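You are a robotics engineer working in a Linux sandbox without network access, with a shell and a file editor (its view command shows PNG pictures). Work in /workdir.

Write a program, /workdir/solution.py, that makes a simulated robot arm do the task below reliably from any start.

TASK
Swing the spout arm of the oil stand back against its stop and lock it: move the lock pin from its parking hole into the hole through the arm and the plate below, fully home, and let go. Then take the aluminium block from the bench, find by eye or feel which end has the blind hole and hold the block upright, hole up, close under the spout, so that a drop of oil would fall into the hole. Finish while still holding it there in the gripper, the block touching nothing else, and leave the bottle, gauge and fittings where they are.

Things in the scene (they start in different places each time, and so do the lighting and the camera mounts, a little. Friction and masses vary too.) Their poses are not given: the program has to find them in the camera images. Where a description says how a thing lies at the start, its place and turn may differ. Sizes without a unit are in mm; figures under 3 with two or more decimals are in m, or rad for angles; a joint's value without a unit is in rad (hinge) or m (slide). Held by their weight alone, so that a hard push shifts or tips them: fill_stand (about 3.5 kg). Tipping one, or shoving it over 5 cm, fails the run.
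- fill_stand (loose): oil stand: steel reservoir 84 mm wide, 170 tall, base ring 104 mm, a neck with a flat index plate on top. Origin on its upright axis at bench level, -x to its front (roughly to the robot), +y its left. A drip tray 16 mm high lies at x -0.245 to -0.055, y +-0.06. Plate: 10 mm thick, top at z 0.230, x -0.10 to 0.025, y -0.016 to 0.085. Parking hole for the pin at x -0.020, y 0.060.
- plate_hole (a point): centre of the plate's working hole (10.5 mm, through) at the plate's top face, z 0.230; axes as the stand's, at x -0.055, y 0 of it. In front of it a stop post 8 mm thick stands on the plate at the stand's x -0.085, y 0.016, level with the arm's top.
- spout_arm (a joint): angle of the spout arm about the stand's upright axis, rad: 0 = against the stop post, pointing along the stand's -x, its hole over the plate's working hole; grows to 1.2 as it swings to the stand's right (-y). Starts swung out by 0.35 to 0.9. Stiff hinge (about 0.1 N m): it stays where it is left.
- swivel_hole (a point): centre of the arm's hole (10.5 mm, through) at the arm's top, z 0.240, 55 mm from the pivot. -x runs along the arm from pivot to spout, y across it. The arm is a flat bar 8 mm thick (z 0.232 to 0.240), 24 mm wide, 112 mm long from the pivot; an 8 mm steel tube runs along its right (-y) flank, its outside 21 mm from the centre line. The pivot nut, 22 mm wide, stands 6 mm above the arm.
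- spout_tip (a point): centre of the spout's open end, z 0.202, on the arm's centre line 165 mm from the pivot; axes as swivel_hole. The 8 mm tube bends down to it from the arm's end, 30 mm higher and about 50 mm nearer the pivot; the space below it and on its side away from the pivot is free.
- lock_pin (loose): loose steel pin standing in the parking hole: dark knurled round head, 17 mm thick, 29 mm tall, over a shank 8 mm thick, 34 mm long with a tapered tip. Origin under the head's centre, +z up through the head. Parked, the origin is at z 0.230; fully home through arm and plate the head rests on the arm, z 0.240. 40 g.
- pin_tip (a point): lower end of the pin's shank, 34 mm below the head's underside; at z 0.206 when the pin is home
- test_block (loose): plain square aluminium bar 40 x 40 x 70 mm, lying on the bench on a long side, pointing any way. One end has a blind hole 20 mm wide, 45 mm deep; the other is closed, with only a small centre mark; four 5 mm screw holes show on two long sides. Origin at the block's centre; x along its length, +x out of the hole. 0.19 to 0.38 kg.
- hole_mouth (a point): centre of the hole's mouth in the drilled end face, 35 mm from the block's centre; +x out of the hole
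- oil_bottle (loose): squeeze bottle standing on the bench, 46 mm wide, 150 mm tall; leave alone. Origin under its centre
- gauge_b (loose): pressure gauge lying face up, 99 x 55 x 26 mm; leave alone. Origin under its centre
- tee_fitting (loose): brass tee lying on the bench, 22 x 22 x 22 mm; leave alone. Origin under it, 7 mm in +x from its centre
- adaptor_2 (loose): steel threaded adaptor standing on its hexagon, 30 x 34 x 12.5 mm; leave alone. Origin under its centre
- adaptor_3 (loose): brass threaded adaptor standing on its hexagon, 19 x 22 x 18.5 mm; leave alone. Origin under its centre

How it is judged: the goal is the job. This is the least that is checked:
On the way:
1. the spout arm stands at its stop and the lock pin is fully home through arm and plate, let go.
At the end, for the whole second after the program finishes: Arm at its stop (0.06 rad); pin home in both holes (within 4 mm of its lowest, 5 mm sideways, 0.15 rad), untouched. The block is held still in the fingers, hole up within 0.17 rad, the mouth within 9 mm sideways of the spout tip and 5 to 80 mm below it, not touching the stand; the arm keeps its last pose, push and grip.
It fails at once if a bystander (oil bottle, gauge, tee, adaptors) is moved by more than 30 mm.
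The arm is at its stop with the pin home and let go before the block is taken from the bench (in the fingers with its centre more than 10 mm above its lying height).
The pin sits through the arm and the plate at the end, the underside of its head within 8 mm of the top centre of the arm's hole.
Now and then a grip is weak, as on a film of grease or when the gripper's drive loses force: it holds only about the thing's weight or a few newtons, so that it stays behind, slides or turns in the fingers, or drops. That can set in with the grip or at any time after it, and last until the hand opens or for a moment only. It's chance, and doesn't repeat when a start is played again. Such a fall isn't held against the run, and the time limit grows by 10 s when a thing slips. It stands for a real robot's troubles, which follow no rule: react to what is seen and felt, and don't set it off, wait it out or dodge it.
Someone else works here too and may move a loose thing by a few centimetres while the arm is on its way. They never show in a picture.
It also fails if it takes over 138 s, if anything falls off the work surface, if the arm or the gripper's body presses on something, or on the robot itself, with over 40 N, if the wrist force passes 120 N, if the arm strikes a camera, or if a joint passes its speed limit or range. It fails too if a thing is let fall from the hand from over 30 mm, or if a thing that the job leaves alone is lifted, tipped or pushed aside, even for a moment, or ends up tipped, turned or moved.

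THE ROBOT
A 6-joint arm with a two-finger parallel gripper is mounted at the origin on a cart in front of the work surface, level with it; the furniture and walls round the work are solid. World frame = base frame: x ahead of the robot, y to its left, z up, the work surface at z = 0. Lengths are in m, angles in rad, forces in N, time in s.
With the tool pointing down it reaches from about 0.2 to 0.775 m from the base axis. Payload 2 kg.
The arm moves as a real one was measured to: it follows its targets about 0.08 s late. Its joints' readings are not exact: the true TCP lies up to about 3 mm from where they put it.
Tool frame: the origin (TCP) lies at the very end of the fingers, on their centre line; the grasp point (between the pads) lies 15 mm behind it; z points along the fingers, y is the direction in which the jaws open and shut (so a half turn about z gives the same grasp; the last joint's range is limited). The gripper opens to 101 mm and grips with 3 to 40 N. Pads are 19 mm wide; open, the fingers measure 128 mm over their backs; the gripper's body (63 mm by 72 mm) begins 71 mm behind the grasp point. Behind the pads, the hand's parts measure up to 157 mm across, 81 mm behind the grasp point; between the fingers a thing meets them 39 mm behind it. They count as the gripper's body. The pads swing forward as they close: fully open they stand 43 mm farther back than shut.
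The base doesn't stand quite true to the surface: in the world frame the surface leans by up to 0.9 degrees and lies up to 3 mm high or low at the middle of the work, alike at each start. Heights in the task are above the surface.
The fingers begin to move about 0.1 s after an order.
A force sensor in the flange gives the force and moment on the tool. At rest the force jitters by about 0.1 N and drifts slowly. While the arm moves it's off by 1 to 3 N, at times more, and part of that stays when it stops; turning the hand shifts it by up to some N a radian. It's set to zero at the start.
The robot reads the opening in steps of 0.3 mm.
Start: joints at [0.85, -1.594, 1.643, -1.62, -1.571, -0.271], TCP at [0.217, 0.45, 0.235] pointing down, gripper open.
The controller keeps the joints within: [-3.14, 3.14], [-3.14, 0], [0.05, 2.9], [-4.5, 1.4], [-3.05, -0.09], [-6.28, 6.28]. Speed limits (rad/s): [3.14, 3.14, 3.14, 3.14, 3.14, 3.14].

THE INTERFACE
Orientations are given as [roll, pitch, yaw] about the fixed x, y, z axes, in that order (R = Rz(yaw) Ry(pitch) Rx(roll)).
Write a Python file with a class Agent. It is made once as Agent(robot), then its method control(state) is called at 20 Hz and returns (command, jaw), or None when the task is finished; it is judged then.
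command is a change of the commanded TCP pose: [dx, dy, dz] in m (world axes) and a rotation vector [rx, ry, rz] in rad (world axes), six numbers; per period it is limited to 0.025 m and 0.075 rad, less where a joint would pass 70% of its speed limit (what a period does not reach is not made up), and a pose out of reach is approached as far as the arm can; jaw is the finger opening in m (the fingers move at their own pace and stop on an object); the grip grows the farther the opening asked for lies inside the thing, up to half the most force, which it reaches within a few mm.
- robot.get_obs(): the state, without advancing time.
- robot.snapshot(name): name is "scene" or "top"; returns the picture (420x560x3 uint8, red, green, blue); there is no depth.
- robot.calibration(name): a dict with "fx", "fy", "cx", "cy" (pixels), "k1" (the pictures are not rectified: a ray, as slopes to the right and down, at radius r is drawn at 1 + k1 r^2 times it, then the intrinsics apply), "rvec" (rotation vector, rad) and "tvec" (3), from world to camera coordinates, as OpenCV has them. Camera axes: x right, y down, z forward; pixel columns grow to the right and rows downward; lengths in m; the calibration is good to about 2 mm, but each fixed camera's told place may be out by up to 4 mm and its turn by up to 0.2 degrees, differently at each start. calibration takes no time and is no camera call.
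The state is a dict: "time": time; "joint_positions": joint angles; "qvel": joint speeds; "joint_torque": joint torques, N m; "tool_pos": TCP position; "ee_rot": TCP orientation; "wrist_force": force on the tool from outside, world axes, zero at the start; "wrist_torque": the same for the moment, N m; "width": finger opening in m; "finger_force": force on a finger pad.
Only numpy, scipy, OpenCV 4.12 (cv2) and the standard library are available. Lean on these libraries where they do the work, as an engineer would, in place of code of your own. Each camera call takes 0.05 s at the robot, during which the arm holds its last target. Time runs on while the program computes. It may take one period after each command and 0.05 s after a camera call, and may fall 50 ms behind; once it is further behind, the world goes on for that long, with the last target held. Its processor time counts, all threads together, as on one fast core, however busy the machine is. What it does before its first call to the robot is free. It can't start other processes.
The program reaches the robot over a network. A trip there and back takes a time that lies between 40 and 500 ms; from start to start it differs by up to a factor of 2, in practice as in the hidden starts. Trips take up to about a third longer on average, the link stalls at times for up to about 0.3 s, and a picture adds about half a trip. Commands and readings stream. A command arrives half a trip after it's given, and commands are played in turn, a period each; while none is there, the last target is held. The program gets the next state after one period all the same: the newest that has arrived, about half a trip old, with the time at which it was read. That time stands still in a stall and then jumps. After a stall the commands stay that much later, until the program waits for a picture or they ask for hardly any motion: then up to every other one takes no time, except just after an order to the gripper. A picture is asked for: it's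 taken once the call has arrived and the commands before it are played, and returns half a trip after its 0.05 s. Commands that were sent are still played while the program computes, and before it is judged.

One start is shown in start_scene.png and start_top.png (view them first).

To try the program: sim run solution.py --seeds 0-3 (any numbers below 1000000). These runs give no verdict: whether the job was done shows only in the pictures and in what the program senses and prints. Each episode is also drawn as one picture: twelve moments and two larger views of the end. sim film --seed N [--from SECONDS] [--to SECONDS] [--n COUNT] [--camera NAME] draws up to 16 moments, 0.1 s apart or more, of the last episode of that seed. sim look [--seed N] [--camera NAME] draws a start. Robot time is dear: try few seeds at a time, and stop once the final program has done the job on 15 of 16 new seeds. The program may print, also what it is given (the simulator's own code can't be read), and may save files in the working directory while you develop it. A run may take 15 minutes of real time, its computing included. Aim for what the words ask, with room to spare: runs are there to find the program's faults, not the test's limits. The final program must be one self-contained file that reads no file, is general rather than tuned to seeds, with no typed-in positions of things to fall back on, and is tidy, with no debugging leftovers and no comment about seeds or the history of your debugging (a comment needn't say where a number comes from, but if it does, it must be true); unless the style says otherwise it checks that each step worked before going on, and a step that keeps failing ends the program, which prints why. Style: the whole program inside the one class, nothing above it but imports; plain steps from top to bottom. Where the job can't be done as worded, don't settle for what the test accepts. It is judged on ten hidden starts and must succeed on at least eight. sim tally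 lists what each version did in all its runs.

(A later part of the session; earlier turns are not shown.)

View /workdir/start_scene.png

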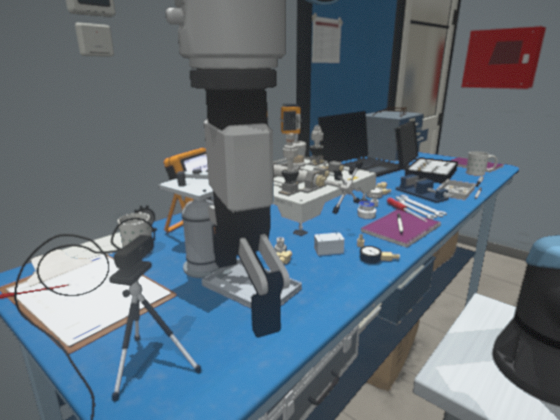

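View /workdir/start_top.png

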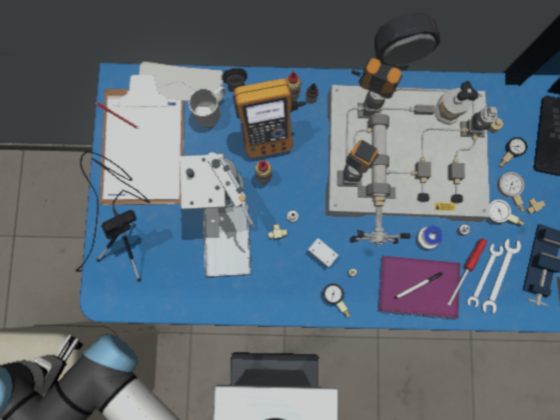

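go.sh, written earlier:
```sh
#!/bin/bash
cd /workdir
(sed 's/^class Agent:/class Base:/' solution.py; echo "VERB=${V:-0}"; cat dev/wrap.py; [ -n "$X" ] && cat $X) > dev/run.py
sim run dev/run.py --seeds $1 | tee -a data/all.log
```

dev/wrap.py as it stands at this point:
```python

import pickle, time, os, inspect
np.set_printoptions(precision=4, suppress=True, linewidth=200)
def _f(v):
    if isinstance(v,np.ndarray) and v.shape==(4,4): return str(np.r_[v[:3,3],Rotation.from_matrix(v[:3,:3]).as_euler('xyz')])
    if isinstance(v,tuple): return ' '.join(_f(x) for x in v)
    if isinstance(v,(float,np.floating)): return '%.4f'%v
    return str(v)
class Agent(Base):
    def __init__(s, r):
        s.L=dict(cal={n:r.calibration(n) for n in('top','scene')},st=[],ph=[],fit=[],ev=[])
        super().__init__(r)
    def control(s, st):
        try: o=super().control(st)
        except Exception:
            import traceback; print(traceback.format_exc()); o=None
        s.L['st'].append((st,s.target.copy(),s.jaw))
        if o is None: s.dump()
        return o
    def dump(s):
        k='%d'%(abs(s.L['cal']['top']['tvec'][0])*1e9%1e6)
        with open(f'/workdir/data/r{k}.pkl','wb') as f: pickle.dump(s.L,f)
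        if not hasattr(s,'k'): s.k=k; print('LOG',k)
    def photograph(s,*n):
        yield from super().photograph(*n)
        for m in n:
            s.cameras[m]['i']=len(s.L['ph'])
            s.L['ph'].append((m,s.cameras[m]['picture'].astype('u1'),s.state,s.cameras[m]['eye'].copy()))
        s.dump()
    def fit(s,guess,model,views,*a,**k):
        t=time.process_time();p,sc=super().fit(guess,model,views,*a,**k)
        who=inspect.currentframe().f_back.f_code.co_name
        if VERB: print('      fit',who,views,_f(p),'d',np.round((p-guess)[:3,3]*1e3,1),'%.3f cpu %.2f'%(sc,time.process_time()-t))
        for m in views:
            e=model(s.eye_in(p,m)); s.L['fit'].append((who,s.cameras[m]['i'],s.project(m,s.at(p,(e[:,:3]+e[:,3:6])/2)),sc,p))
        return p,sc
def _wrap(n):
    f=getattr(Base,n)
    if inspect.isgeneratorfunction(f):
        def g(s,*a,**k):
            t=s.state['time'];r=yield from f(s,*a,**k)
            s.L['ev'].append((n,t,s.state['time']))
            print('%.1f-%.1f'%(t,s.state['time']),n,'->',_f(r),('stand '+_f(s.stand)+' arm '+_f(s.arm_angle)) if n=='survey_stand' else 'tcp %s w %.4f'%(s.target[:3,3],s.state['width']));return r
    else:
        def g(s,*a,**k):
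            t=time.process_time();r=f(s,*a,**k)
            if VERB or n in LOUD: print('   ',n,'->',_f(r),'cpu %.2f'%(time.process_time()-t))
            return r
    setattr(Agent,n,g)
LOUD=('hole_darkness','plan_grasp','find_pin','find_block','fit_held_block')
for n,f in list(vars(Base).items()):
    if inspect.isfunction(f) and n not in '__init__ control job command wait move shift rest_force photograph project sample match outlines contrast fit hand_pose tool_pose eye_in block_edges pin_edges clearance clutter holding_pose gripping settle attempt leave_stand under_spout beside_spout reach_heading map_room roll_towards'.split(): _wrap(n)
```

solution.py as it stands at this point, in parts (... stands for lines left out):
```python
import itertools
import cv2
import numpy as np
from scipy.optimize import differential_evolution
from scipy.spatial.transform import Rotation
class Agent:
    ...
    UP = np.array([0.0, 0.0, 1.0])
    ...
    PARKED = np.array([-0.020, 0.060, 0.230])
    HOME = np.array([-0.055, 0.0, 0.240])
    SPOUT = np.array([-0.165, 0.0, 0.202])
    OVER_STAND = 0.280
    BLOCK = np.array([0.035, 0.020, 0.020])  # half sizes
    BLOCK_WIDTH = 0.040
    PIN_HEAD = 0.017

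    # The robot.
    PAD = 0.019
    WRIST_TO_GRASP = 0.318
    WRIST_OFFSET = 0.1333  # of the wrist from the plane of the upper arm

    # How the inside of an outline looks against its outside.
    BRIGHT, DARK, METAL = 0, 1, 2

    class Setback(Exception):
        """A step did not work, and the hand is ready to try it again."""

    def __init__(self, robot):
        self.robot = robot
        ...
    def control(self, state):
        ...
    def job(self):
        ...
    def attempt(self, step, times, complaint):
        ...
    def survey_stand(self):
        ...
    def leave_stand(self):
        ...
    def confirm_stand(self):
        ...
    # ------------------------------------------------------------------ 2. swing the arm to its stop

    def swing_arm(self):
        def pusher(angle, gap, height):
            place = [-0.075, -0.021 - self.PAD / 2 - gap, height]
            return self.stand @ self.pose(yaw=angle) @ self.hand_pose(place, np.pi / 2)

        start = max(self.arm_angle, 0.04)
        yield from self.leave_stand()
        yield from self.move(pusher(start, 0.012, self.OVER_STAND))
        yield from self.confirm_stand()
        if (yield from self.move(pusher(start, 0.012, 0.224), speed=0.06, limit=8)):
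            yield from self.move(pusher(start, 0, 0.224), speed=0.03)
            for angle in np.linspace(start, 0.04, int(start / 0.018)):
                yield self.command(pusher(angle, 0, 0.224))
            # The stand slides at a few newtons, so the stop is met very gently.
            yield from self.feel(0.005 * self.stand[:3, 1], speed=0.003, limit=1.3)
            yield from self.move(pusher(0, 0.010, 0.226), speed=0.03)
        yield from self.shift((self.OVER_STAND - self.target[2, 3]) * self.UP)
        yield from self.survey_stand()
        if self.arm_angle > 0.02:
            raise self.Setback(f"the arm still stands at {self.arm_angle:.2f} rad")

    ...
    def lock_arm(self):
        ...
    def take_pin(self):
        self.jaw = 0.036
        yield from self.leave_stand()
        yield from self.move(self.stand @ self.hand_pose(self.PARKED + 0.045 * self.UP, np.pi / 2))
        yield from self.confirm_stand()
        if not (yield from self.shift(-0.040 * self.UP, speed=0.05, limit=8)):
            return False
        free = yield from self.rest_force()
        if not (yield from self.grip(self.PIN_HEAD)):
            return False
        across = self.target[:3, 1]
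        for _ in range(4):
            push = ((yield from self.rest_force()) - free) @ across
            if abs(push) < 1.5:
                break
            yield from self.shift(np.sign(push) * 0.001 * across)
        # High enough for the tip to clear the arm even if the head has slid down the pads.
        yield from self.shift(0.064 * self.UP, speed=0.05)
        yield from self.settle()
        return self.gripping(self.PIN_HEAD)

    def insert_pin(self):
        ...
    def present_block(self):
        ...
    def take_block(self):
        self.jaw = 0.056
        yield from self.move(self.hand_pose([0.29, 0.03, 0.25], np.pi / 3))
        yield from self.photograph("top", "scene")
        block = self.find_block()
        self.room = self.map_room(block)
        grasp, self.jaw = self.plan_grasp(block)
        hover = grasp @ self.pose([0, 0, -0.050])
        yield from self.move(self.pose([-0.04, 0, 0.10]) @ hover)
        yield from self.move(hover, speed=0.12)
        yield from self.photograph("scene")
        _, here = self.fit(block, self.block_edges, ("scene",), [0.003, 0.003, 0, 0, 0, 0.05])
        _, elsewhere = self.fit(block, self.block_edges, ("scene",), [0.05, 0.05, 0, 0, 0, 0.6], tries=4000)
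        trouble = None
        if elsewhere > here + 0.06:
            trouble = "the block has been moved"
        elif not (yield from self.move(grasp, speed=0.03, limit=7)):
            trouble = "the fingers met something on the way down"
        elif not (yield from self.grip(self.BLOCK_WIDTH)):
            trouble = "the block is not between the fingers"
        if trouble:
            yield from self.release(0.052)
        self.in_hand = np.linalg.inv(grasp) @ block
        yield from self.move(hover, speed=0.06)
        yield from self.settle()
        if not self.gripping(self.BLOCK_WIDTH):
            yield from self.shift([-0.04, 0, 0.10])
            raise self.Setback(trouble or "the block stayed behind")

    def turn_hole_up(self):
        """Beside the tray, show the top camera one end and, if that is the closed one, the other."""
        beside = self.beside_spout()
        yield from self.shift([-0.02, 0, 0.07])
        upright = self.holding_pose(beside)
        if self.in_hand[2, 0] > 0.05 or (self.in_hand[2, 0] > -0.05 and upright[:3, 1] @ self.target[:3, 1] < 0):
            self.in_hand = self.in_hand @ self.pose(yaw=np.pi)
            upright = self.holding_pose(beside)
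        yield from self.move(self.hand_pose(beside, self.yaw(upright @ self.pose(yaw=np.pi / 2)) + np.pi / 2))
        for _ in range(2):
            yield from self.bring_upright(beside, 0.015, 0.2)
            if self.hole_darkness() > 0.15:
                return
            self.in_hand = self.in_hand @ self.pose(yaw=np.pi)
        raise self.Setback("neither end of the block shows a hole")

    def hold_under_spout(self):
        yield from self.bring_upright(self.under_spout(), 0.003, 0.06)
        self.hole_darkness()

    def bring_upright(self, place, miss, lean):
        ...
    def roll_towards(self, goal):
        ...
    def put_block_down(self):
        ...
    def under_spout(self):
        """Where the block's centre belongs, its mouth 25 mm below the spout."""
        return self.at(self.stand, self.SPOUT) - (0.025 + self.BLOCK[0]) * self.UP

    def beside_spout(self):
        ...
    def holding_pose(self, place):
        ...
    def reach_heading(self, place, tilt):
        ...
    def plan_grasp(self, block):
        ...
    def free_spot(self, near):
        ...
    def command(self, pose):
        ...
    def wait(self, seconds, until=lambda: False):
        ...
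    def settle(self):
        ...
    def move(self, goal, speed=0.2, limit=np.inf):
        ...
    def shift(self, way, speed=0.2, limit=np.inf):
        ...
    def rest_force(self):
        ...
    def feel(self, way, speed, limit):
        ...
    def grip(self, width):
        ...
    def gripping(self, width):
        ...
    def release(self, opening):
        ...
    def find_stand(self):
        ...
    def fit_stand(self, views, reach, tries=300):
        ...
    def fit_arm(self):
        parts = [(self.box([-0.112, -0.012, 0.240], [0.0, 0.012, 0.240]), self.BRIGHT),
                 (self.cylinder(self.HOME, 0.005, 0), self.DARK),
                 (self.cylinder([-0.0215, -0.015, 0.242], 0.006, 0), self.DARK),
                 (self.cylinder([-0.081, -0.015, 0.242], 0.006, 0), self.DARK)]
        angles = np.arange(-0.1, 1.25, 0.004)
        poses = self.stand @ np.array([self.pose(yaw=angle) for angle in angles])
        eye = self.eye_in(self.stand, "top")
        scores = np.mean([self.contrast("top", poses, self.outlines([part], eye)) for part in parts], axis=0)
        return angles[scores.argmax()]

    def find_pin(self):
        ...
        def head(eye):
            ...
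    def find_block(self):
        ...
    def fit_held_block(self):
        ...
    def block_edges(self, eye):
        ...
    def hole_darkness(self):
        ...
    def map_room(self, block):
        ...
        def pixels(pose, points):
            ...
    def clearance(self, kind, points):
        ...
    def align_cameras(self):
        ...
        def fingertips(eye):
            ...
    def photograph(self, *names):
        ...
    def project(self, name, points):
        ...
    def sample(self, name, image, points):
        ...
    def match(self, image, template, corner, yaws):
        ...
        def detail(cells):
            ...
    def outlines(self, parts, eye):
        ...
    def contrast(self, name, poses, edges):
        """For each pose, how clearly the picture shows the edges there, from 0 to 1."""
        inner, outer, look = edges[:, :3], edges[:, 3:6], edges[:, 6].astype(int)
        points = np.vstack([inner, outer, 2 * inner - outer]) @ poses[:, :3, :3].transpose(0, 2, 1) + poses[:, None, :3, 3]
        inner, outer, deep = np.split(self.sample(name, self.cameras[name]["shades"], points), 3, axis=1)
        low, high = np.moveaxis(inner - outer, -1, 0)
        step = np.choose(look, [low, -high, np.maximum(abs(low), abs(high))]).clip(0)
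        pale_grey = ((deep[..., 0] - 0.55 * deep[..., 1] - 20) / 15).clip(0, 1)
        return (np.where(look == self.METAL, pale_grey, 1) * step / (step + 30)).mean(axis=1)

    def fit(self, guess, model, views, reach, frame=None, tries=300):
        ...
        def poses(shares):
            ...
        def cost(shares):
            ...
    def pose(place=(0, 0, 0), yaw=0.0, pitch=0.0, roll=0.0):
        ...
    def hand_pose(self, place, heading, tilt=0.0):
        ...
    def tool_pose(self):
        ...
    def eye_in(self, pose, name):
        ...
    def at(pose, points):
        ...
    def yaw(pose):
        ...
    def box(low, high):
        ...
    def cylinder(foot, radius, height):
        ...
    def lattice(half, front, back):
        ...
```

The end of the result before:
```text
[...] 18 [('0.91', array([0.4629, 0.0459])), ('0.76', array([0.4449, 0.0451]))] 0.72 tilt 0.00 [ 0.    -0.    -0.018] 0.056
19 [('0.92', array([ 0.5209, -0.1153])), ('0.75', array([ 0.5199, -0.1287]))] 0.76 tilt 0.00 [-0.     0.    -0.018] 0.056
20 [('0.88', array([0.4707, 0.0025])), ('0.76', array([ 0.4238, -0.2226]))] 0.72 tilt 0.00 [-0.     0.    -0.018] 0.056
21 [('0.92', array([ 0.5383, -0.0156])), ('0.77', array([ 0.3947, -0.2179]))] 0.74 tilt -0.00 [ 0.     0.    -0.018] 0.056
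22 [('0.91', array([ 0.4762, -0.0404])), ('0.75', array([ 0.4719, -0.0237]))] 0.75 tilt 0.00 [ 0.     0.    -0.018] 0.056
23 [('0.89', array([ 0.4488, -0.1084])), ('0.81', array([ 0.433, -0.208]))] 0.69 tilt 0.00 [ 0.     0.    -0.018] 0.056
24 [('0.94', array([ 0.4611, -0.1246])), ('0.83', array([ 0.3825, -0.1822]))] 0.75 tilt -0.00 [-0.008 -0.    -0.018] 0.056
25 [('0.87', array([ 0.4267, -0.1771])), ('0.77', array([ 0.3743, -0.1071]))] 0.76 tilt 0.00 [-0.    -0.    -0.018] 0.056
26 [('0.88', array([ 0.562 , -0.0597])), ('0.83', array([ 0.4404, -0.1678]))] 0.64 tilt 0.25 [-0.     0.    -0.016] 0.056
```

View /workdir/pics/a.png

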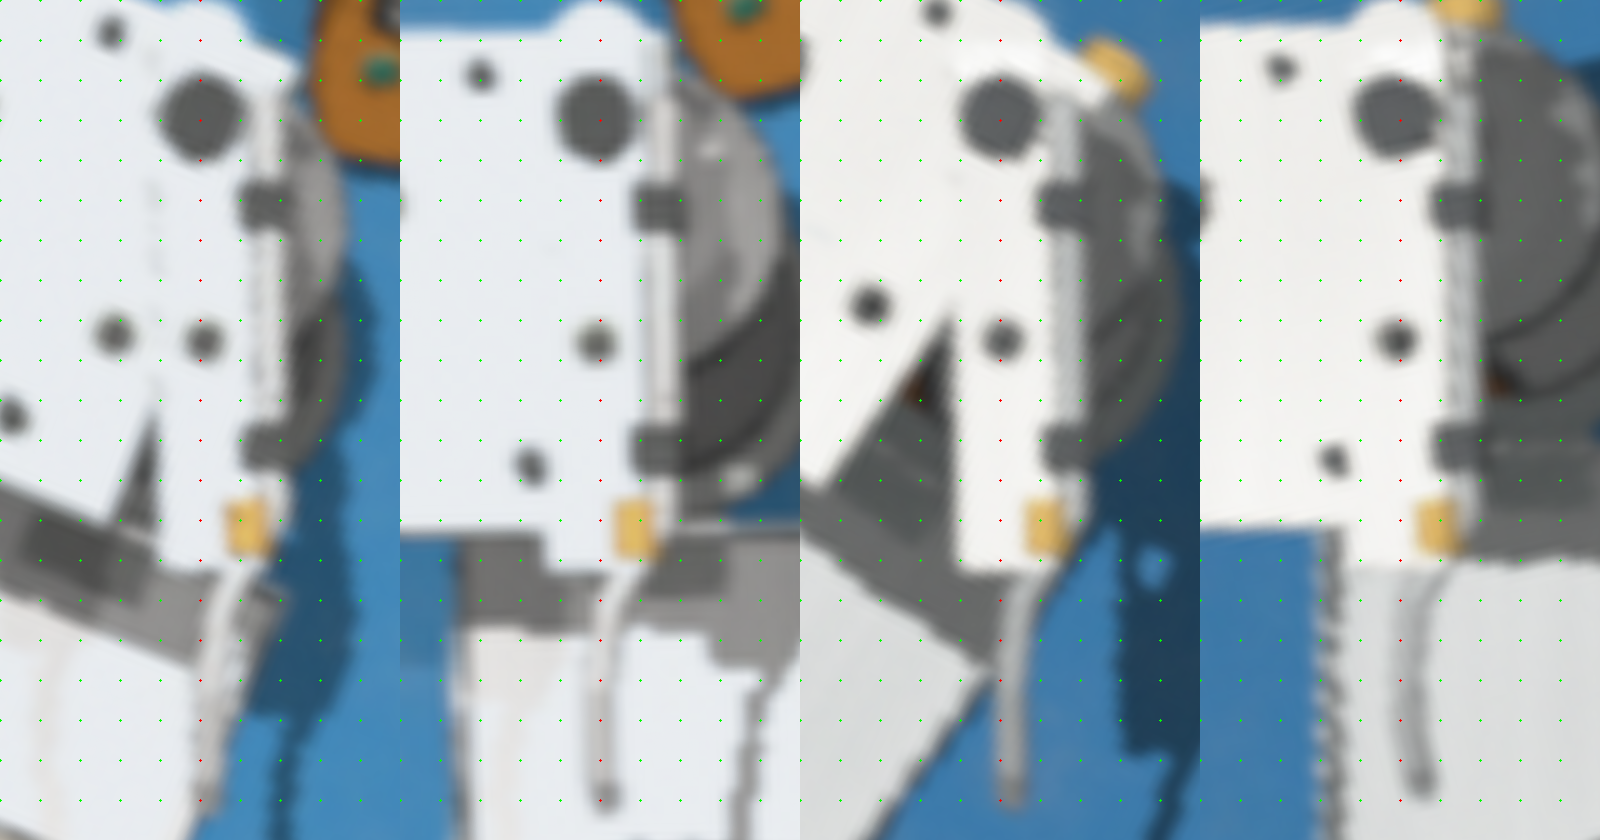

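```bash
cd /workdir; cat > dev/ed.py <<'E'
class Ed:
    def __init__(s,f='/workdir/solution.py'): s.f=f;s.s=open(f).read()
    def r(s,a,b):
        assert s.s.count(a)==1,(s.s.count(a),a);s.s=s.s.replace(a,b)
    def fn(s,name,new):
        import re
        a=s.s.index('    def %s('%name);m=re.search(r'\n    (def |# ---|@static)',s.s[a+5:]);b=a+5+m.start()+1
        s.s=s.s[:a]+(new.strip('\n')+'\n\n' if new else '')+s.s[b:]
    def w(s): open(s.f,'w').write(s.s)
E
cd dev; python3 - <<'E'
from ed import *
e=Ed()
e.r('''                 (self.cylinder([-0.0215, -0.015, 0.242], 0.006, 0), self.DARK),
                 (self.cylinder([-0.081, -0.015, 0.242], 0.006, 0), self.DARK)]''','''                 (self.box([-0.028, -0.021, 0.241], [-0.016, -0.009, 0.241]), self.DARK),
                 (self.box([-0.088, -0.021, 0.241], [-0.076, -0.009, 0.241]), self.DARK),
                 (self.box([-0.109, -0.015, 0.241], [-0.095, -0.005, 0.241]), self.BRASS)]''')
e.r("BRIGHT, DARK, METAL = 0, 1, 2","BRIGHT, DARK, BRASS, METAL = range(4)")
e.r("[low, -high, np.max","[low, -high, -low, np.max")
e.r("[0.29, 0.03, 0.25]","[0.29, -0.02, 0.25]")
e.r('''        hover = grasp @ self.pose([0, 0, -0.050])
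        yield from self.move(self.pose([-0.04, 0, 0.10]) @ hover)
''','''        hover = grasp @ self.pose([0, 0, -0.050 - 0.04 * abs(grasp[2, 0])])
        # The hand comes and goes on the robot's side, where nothing overhangs the bench.
        entry = self.pose([np.clip(0.39 - hover[0, 3], -0.08, 0), 0, 0.03]) @ hover
        yield from self.move(entry)
''')
e.r('''        yield from self.settle()
        if not self.gripping(self.BLOCK_WIDTH):
            yield from self.shift([-0.04, 0, 0.10])
''','''        yield from self.settle()
        yield from self.move(entry)
        if not self.gripping(self.BLOCK_WIDTH):
''')
e.r("        yield from self.shift([-0.02, 0, 0.07])\n","")
e.fn('hole_darkness','''
    def hole_contrast(self):
        """How clearly the rim of a hole shows in the held block's upper end."""
        def rim(eye):
            return self.outlines([(self.cylinder([0, 0, 0], 0.010, 0), self.DARK)], eye)

        end = self.tool_pose() @ self.in_hand @ self.pose([self.BLOCK[0], 0, 0], pitch=np.pi / 2)
        return np.mean([self.fit(end, rim, (name,), [0.002, 0.002, 0.002, 0, 0, 0])[1] for name in ("top", "scene")])
''')
e.r("self.hole_darkness() > 0.15","self.hole_contrast() > 0.3");e.r("self.hole_darkness()","self.hole_contrast()")
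e.r("return self.at(self.stand, self.SPOUT) -","arm = self.stand @ self.pose(yaw=np.clip(self.arm_angle, -0.02, 0.02))\n        return self.at(arm, self.SPOUT) -")
e.r("start = max(self.arm_angle, 0.04)","start = max(self.arm_angle, 0.06)");e.r("np.linspace(start, 0.04,","np.linspace(start, 0.06,");e.r("self.feel(0.005 * self.stand","self.feel(0.006 * self.stand")
e.w()
w=Ed('wrap.py');w.r("hole_darkness","hole_contrast");w.r("import pickle,","import warnings; warnings.filterwarnings('ignore',message='Gimbal')\nimport pickle,");w.w()
E
cd ..; python3 dev/t2.py | head -4; dev/go.sh 1-5
```

```text
0.4080000000000005
-0.019999999999999934
0.6440000000000007
-0.011999999999999927
seed 1: stopped at 39.24 s: the force at the wrist passed 120 N (39.24 s, 0.97 s of it while the program computed)
  peaks (forces smoothed over 0.04 s; joint_speed as a share of its limit): {'wrist_N': 124.84, 'joint_speed': 0.37}
  printed:
    LOG 718358
    0.5-4.0 survey_stand -> None stand [ 0.6811  0.0127 -0.0003  0.      0.     -0.1689] arm 0.5000
    6.4-7.0 confirm_stand -> None tcp [ 0.624  -0.0519  0.2797] w -0.0000
    10.1-11.5 feel -> True tcp [ 0.6033 -0.0085  0.2235] w -0.0000
    12.4-15.2 survey_stand -> None stand [ 0.6812  0.0125  0.0001  0.      0.     -0.1529] arm -0.0200
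    4.0-15.2 swing_arm -> None tcp [0.4957 0.1153 0.1897] w -0.0000
        find_pin -> parked cpu 0.01
    17.2-17.9 confirm_stand -> None tcp [0.6705 0.0748 0.2751] w 0.0361
    19.4-20.5 grip -> True tcp [0.6705 0.0748 0.2351] w 0.0162
    15.2-22.4 take_pin -> True tcp [0.6705 0.0748 0.2991] w 0.0159
    23.9-29.2 feel -> False tcp [0.6268 0.0209 0.2461] w 0.0159
    22.4-29.2 insert_pin -> None tcp [0.6268 0.0209 0.2461] w 0.0159
    29.2-29.8 release -> None tcp [0.6268 0.0209 0.2461] w 0.0338
    30.4-33.2 survey_stand -> None stand [ 0.6811  0.0119 -0.      0.      0.     -0.156 ] arm -0.0240
        find_pin -> home cpu 0.02
    15.2-33.2 lock_arm -> None tcp [0.4941 0.1121 0.1901] w -0.0000
        find_block -> [ 0.5081 -0.1438  0.0192  0.      0.      0.8774] cpu 0.13
        plan_grasp -> [ 0.5081 -0.1438  0.0012  3.1416  0.      0.8774] 0.0560 cpu 0.01
seed 2: ran (62.05 s, 1.82 s of it while the program computed)
  peaks (forces smoothed over 0.04 s; joint_speed as a share of its limit): {'wrist_N': 5.67, 'joint_speed': 0.56}; upsets: ['test_block was moved 19 mm at 38.8 s']
  printed:
    LOG 93398
    0.6-3.8 survey_stand -> None stand [ 0.6674  0.113  -0.0001  0.      0.     -0.2108] arm 0.4880
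    6.1-6.8 confirm_stand -> None tcp [0.6069 0.0516 0.2799] w -0.0000
    9.8-11.4 feel -> True tcp [0.5887 0.0956 0.2237] w -0.0000
    12.3-15.1 survey_stand -> None stand [ 0.6668  0.1128  0.0004  0.      0.     -0.209 ] arm -0.0080
    3.8-15.1 swing_arm -> None tcp [0.4865 0.2233 0.1899] w -0.0000
        find_pin -> parked cpu 0.01
    17.1-17.7 confirm_stand -> None tcp [0.6597 0.1756 0.2754] w 0.0361
    19.4-20.5 grip -> True tcp [0.6597 0.1756 0.2354] w 0.0159
    15.1-22.5 take_pin -> True tcp [0.6597 0.1756 0.2994] w 0.0159
    24.0-29.2 feel -> False tcp [0.613  0.1242 0.2464] w 0.0159
    22.5-29.2 insert_pin -> None tcp [0.613  0.1242 0.2464] w 0.0159
    29.2-29.7 release -> None tcp [0.613  0.1242 0.2464] w 0.0315
    30.4-33.4 survey_stand -> None stand [ 0.6665  0.1127  0.0003  0.      0.     -0.2113] arm 0.0000
        find_pin -> home cpu 0.02
    15.1-33.4 lock_arm -> None tcp [0.4857 0.2228 0.1904] w -0.0000
        find_block -> [ 0.5074 -0.0884  0.0179  0.      0.      2.2145] cpu 0.13
        plan_grasp -> [ 0.5074 -0.0884 -0.0001  3.1416  0.      2.2145] 0.0560 cpu 0.01
    40.6-40.8 release -> None tcp [ 0.5074 -0.0884  0.0499] w 0.0559
    Setback at 42 s: the block has been moved
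        find_block -> [ 0.5237 -0.097   0.0185  0.      0.      2.2085] cpu 0.15
        plan_grasp -> [ 0.5142 -0.0842  0.0005  3.1416  0.      2.2085] 0.0560 cpu 0.01
    50.1-51.0 grip -> True tcp [ 0.5142 -0.0842  0.0005] w 0.0398
    41.7-52.9 take_block -> None tcp [ 0.4342 -0.0842  0.0805] w 0.0398
        fit_held_block -> [ 0.4348  0.0213  0.1382 -3.1353 -1.5257 -2.1979] cpu 0.20
    54.6-57.6 bring_upright -> None tcp [0.4457 0.037  0.1583] w 0.0398
        hole_contrast -> 0.4939 cpu 0.01
    52.9-57.6 turn_hole_up -> None tcp [0.4457 0.037  0.1583] w 0.0398
        fit_held_block -> [ 0.5058  0.1479  0.1432  3.1299 -1.561  -2.0198] cpu 0.18
    57.6-60.4 bring_upright -> None tcp [0.5139 0.1654 0.1615] w 0.0398
        hole_contrast -> 0.5355 cpu 0.01
    57.6-60.4 hold_under_spout -> None tcp [0.5139 0.1654 0.1615] w 0.0398
    41.7-60.4 present_block -> None tcp [0.5139 0.1654 0.1615] w 0.0398
    Done at 60 s
seed 3: ran (63.93 s, 1.86 s of it while the program computed)
  peaks (forces smoothed over 0.04 s; joint_speed as a share of its limit): {'wrist_N': 4.77, 'joint_speed': 0.62}; upsets: ['test_block was moved 25 mm at 40.0 s']
  printed:
    LOG 96159
    0.5-4.0 survey_stand -> None stand [ 0.6972  0.122   0.0003  0.      0.     -0.0569] arm 0.7440
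    6.5-7.2 confirm_stand -> None tcp [0.6662 0.0416 0.2803] w -0.0000
    10.9-12.7 feel -> True tcp [0.6222 0.0927 0.2242] w -0.0000
    13.6-16.8 survey_stand -> None stand [ 0.6967  0.1219  0.001   0.      0.     -0.0608] arm -0.0160
    4.0-16.8 swing_arm -> None tcp [0.5015 0.2033 0.1903] w -0.0000
        find_pin -> parked cpu 0.01
    18.8-19.4 confirm_stand -> None tcp [0.6804 0.183  0.276 ] w 0.0361
    20.9-22.1 grip -> True tcp [0.6804 0.183  0.236 ] w 0.0162
    16.8-24.1 take_pin -> True tcp [0.6804 0.183  0.3   ] w 0.0159
    25.6-30.8 feel -> False tcp [0.6418 0.1253 0.247 ] w 0.0159
    24.1-30.8 insert_pin -> None tcp [0.6418 0.1253 0.247 ] w 0.0159
    30.8-31.5 release -> None tcp [0.6418 0.1253 0.247 ] w 0.0315
    32.1-35.1 survey_stand -> None stand [ 0.6965  0.1218  0.0011  0.      0.     -0.0653] arm -0.0120
        find_pin -> home cpu 0.02
    16.8-35.1 lock_arm -> None tcp [0.5014 0.204  0.191 ] w -0.0000
        find_block -> [ 0.5149 -0.149   0.0215  0.      0.      1.9567] cpu 0.14
        plan_grasp -> [ 0.5164 -0.1527  0.006   3.1416  0.25    1.9567] 0.0560 cpu 0.01
    42.3-42.5 release -> None tcp [ 0.5108 -0.1389  0.064 ] w 0.0559
    Setback at 43 s: the block has been moved
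        find_block -> [ 0.5022 -0.1274  0.0211  0.      0.      1.9545] cpu 0.15
        plan_grasp -> [ 0.4992 -0.12    0.0031 -3.1416  0.      1.9545] 0.0560 cpu 0.01
    51.5-52.6 grip -> True tcp [ 0.4992 -0.12    0.0031] w 0.0398
    43.5-54.6 take_block -> None tcp [ 0.4192 -0.12    0.0831] w 0.0398
        fit_held_block -> [ 0.4623  0.0091  0.1408 -0.0162 -1.5582  0.8662] cpu 0.18
    56.1-59.2 bring_upright -> None tcp [0.4739 0.0231 0.1511] w 0.0398
        hole_contrast -> 0.4711 cpu 0.01
    54.6-59.2 turn_hole_up -> None tcp [0.4739 0.0231 0.1511] w 0.0398
        fit_held_block -> [ 0.5323  0.1345  0.1427  0.0031 -1.5569  1.1268] cpu 0.18
    59.2-62.2 bring_upright -> None tcp [0.5393 0.151  0.1535] w 0.0398
        hole_contrast -> 0.5624 cpu 0.01
    59.2-62.2 hold_under_spout -> None tcp [0.5393 0.151  0.1535] w 0.0398
    43.5-62.2 present_block -> None tcp [0.5393 0.151  0.1535] w 0.0398
    Done at 62 s
seed 4: ran (67.21 s, 1.82 s of it while the program computed)
  peaks (forces smoothed over 0.04 s; joint_speed as a share of its limit): {'wrist_N': 5.85, 'joint_speed': 0.52}
  printed:
    LOG 612186
    0.7-4.3 survey_stand -> None stand [ 0.5989  0.1671 -0.0012  0.      0.     -0.1033] arm 0.5960
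    6.8-7.8 confirm_stand -> None tcp [0.5529 0.0942 0.2788] w -0.0000
    11.1-13.0 feel -> True tcp [0.5226 0.1412 0.2226] w -0.0000
    13.8-17.2 survey_stand -> None stand [ 0.5992  0.1665 -0.0012  0.      0.     -0.1029] arm -0.0240
    4.3-17.2 swing_arm -> None tcp [0.4071 0.2574 0.1888] w -0.0000
        find_pin -> parked cpu 0.01
    19.1-20.1 confirm_stand -> None tcp [0.5855 0.2283 0.2738] w 0.0361
    22.1-23.4 grip -> True tcp [0.5855 0.2283 0.2338] w 0.0159
    17.2-25.5 take_pin -> True tcp [0.5855 0.2283 0.2978] w 0.0165
    27.1-32.5 feel -> False tcp [0.5445 0.1722 0.2448] w 0.0165
    25.5-32.5 insert_pin -> None tcp [0.5445 0.1722 0.2448] w 0.0165
    32.5-33.2 release -> None tcp [0.5445 0.1722 0.2448] w 0.0338
    33.8-37.4 survey_stand -> None stand [ 0.5991  0.1665 -0.0012  0.      0.     -0.1027] arm -0.0120
        find_pin -> home cpu 0.02
    17.2-37.4 lock_arm -> None tcp [0.4075 0.2567 0.1888] w -0.0000
        find_block -> [ 0.4871 -0.1092  0.0204  0.      0.      2.3064] cpu 0.14
        plan_grasp -> [ 0.4871 -0.1092  0.0024  3.1416  0.      2.3064] 0.0560 cpu 0.01
    47.3-48.6 grip -> True tcp [ 0.4871 -0.1092  0.0024] w 0.0398
    38.3-50.8 take_block -> None tcp [ 0.4071 -0.1092  0.0824] w 0.0398
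        fit_held_block -> [ 0.3991  0.0602  0.1372 -0.0159 -1.5463  1.1259] cpu 0.22
    52.5-56.0 bring_upright -> None tcp [0.408  0.0765 0.1408] w 0.0398
        hole_contrast -> 0.1360 cpu 0.02
        fit_held_block -> [ 0.3983  0.0611  0.1403 -0.0352 -1.5602  1.1452] cpu 0.21
    56.0-62.1 bring_upright -> None tcp [0.4075 0.0772 0.1369] w 0.0398
        hole_contrast -> 0.5072 cpu 0.01
    50.8-62.1 turn_hole_up -> None tcp [0.4075 0.0772 0.1369] w 0.0398
        fit_held_block -> [ 0.4361  0.1843  0.1393 -0.0223 -1.564   1.2323] cpu 0.19
    62.1-65.4 bring_upright -> None tcp [0.4427 0.2022 0.1374] w 0.0398
        hole_contrast -> 0.5293 cpu 0.01
    62.1-65.4 hold_under_spout -> None tcp [0.4427 0.2022 0.1374] w 0.0398
    38.3-65.4 present_block -> None tcp [0.4427 0.2022 0.1374] w 0.0398
    Done at 65 s
seed 5: ran (52.8 s, 1.58 s of it while the program computed)
  peaks (forces smoothed over 0.04 s; joint_speed as a share of its limit): {'wrist_N': 4.89, 'joint_speed': 0.52}
  printed:
    LOG 374013
    0.6-3.7 survey_stand -> None stand [ 0.5917  0.0778 -0.0025  0.      0.     -0.1131] arm 0.3760
    5.9-6.6 confirm_stand -> None tcp [0.5303 0.0173 0.2775] w -0.0000
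    9.2-10.9 feel -> True tcp [0.515  0.0525 0.2213] w -0.0000
    11.7-14.6 survey_stand -> None stand [ 0.5915  0.0771 -0.0023  0.      0.     -0.1094] arm -0.0200
    3.7-14.6 swing_arm -> None tcp [0.4009 0.1699 0.1875] w -0.0000
        find_pin -> parked cpu 0.01
    16.6-17.2 confirm_stand -> None tcp [0.5782 0.1389 0.2727] w 0.0361
    18.8-19.9 grip -> True tcp [0.5782 0.1389 0.2327] w 0.0162
    14.6-21.8 take_pin -> True tcp [0.5782 0.1389 0.2967] w 0.0159
    23.3-28.4 feel -> False tcp [0.5368 0.0831 0.2437] w 0.0159
    21.8-28.4 insert_pin -> None tcp [0.5368 0.0831 0.2437] w 0.0159
    28.4-29.0 release -> None tcp [0.5368 0.0831 0.2437] w 0.0332
    29.6-32.5 survey_stand -> None stand [ 0.5913  0.077  -0.002   0.      0.     -0.1137] arm -0.0160
        find_pin -> home cpu 0.02
    14.6-32.5 lock_arm -> None tcp [0.4003 0.1685 0.1877] w -0.0000
        find_block -> [ 0.4922 -0.1302  0.0196  0.      0.      2.0377] cpu 0.13
        plan_grasp -> [ 0.4886 -0.1231  0.0016  3.1416  0.      2.0377] 0.0560 cpu 0.01
    41.0-42.1 grip -> True tcp [ 0.4886 -0.1231  0.0016] w 0.0398
    33.4-43.9 take_block -> None tcp [ 0.4086 -0.1231  0.0816] w 0.0398
        fit_held_block -> [ 0.4    -0.0278  0.1361 -0.014  -1.5502  0.924 ] cpu 0.20
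    45.4-48.4 bring_upright -> None tcp [ 0.411  -0.0125  0.148 ] w 0.0398
        hole_contrast -> 0.5731 cpu 0.00
    43.9-48.4 turn_hole_up -> None tcp [ 0.411  -0.0125  0.148 ] w 0.0398
        fit_held_block -> [ 0.4275  0.0979  0.1399 -0.008  -1.5453  1.118 ] cpu 0.23
    48.4-51.1 bring_upright -> None tcp [0.4353 0.1153 0.1522] w 0.0398
        hole_contrast -> 0.5969 cpu 0.01
    48.4-51.1 hold_under_spout -> None tcp [0.4353 0.1153 0.1522] w 0.0398
    33.4-51.1 present_block -> None tcp [0.4353 0.1153 0.1522] w 0.0398
    Done at 51 s
seed 1 drawn, picture: /workdir/pics/film_9_1.png
seed 2 drawn, picture: /workdir/pics/film_9_2.png
seed 3 drawn, picture: /workdir/pics/film_9_3.png
seed 4 drawn, picture: /workdir/pics/film_9_4.png
seed 5 drawn, picture: /workdir/pics/film_9_5.png
5 run
```

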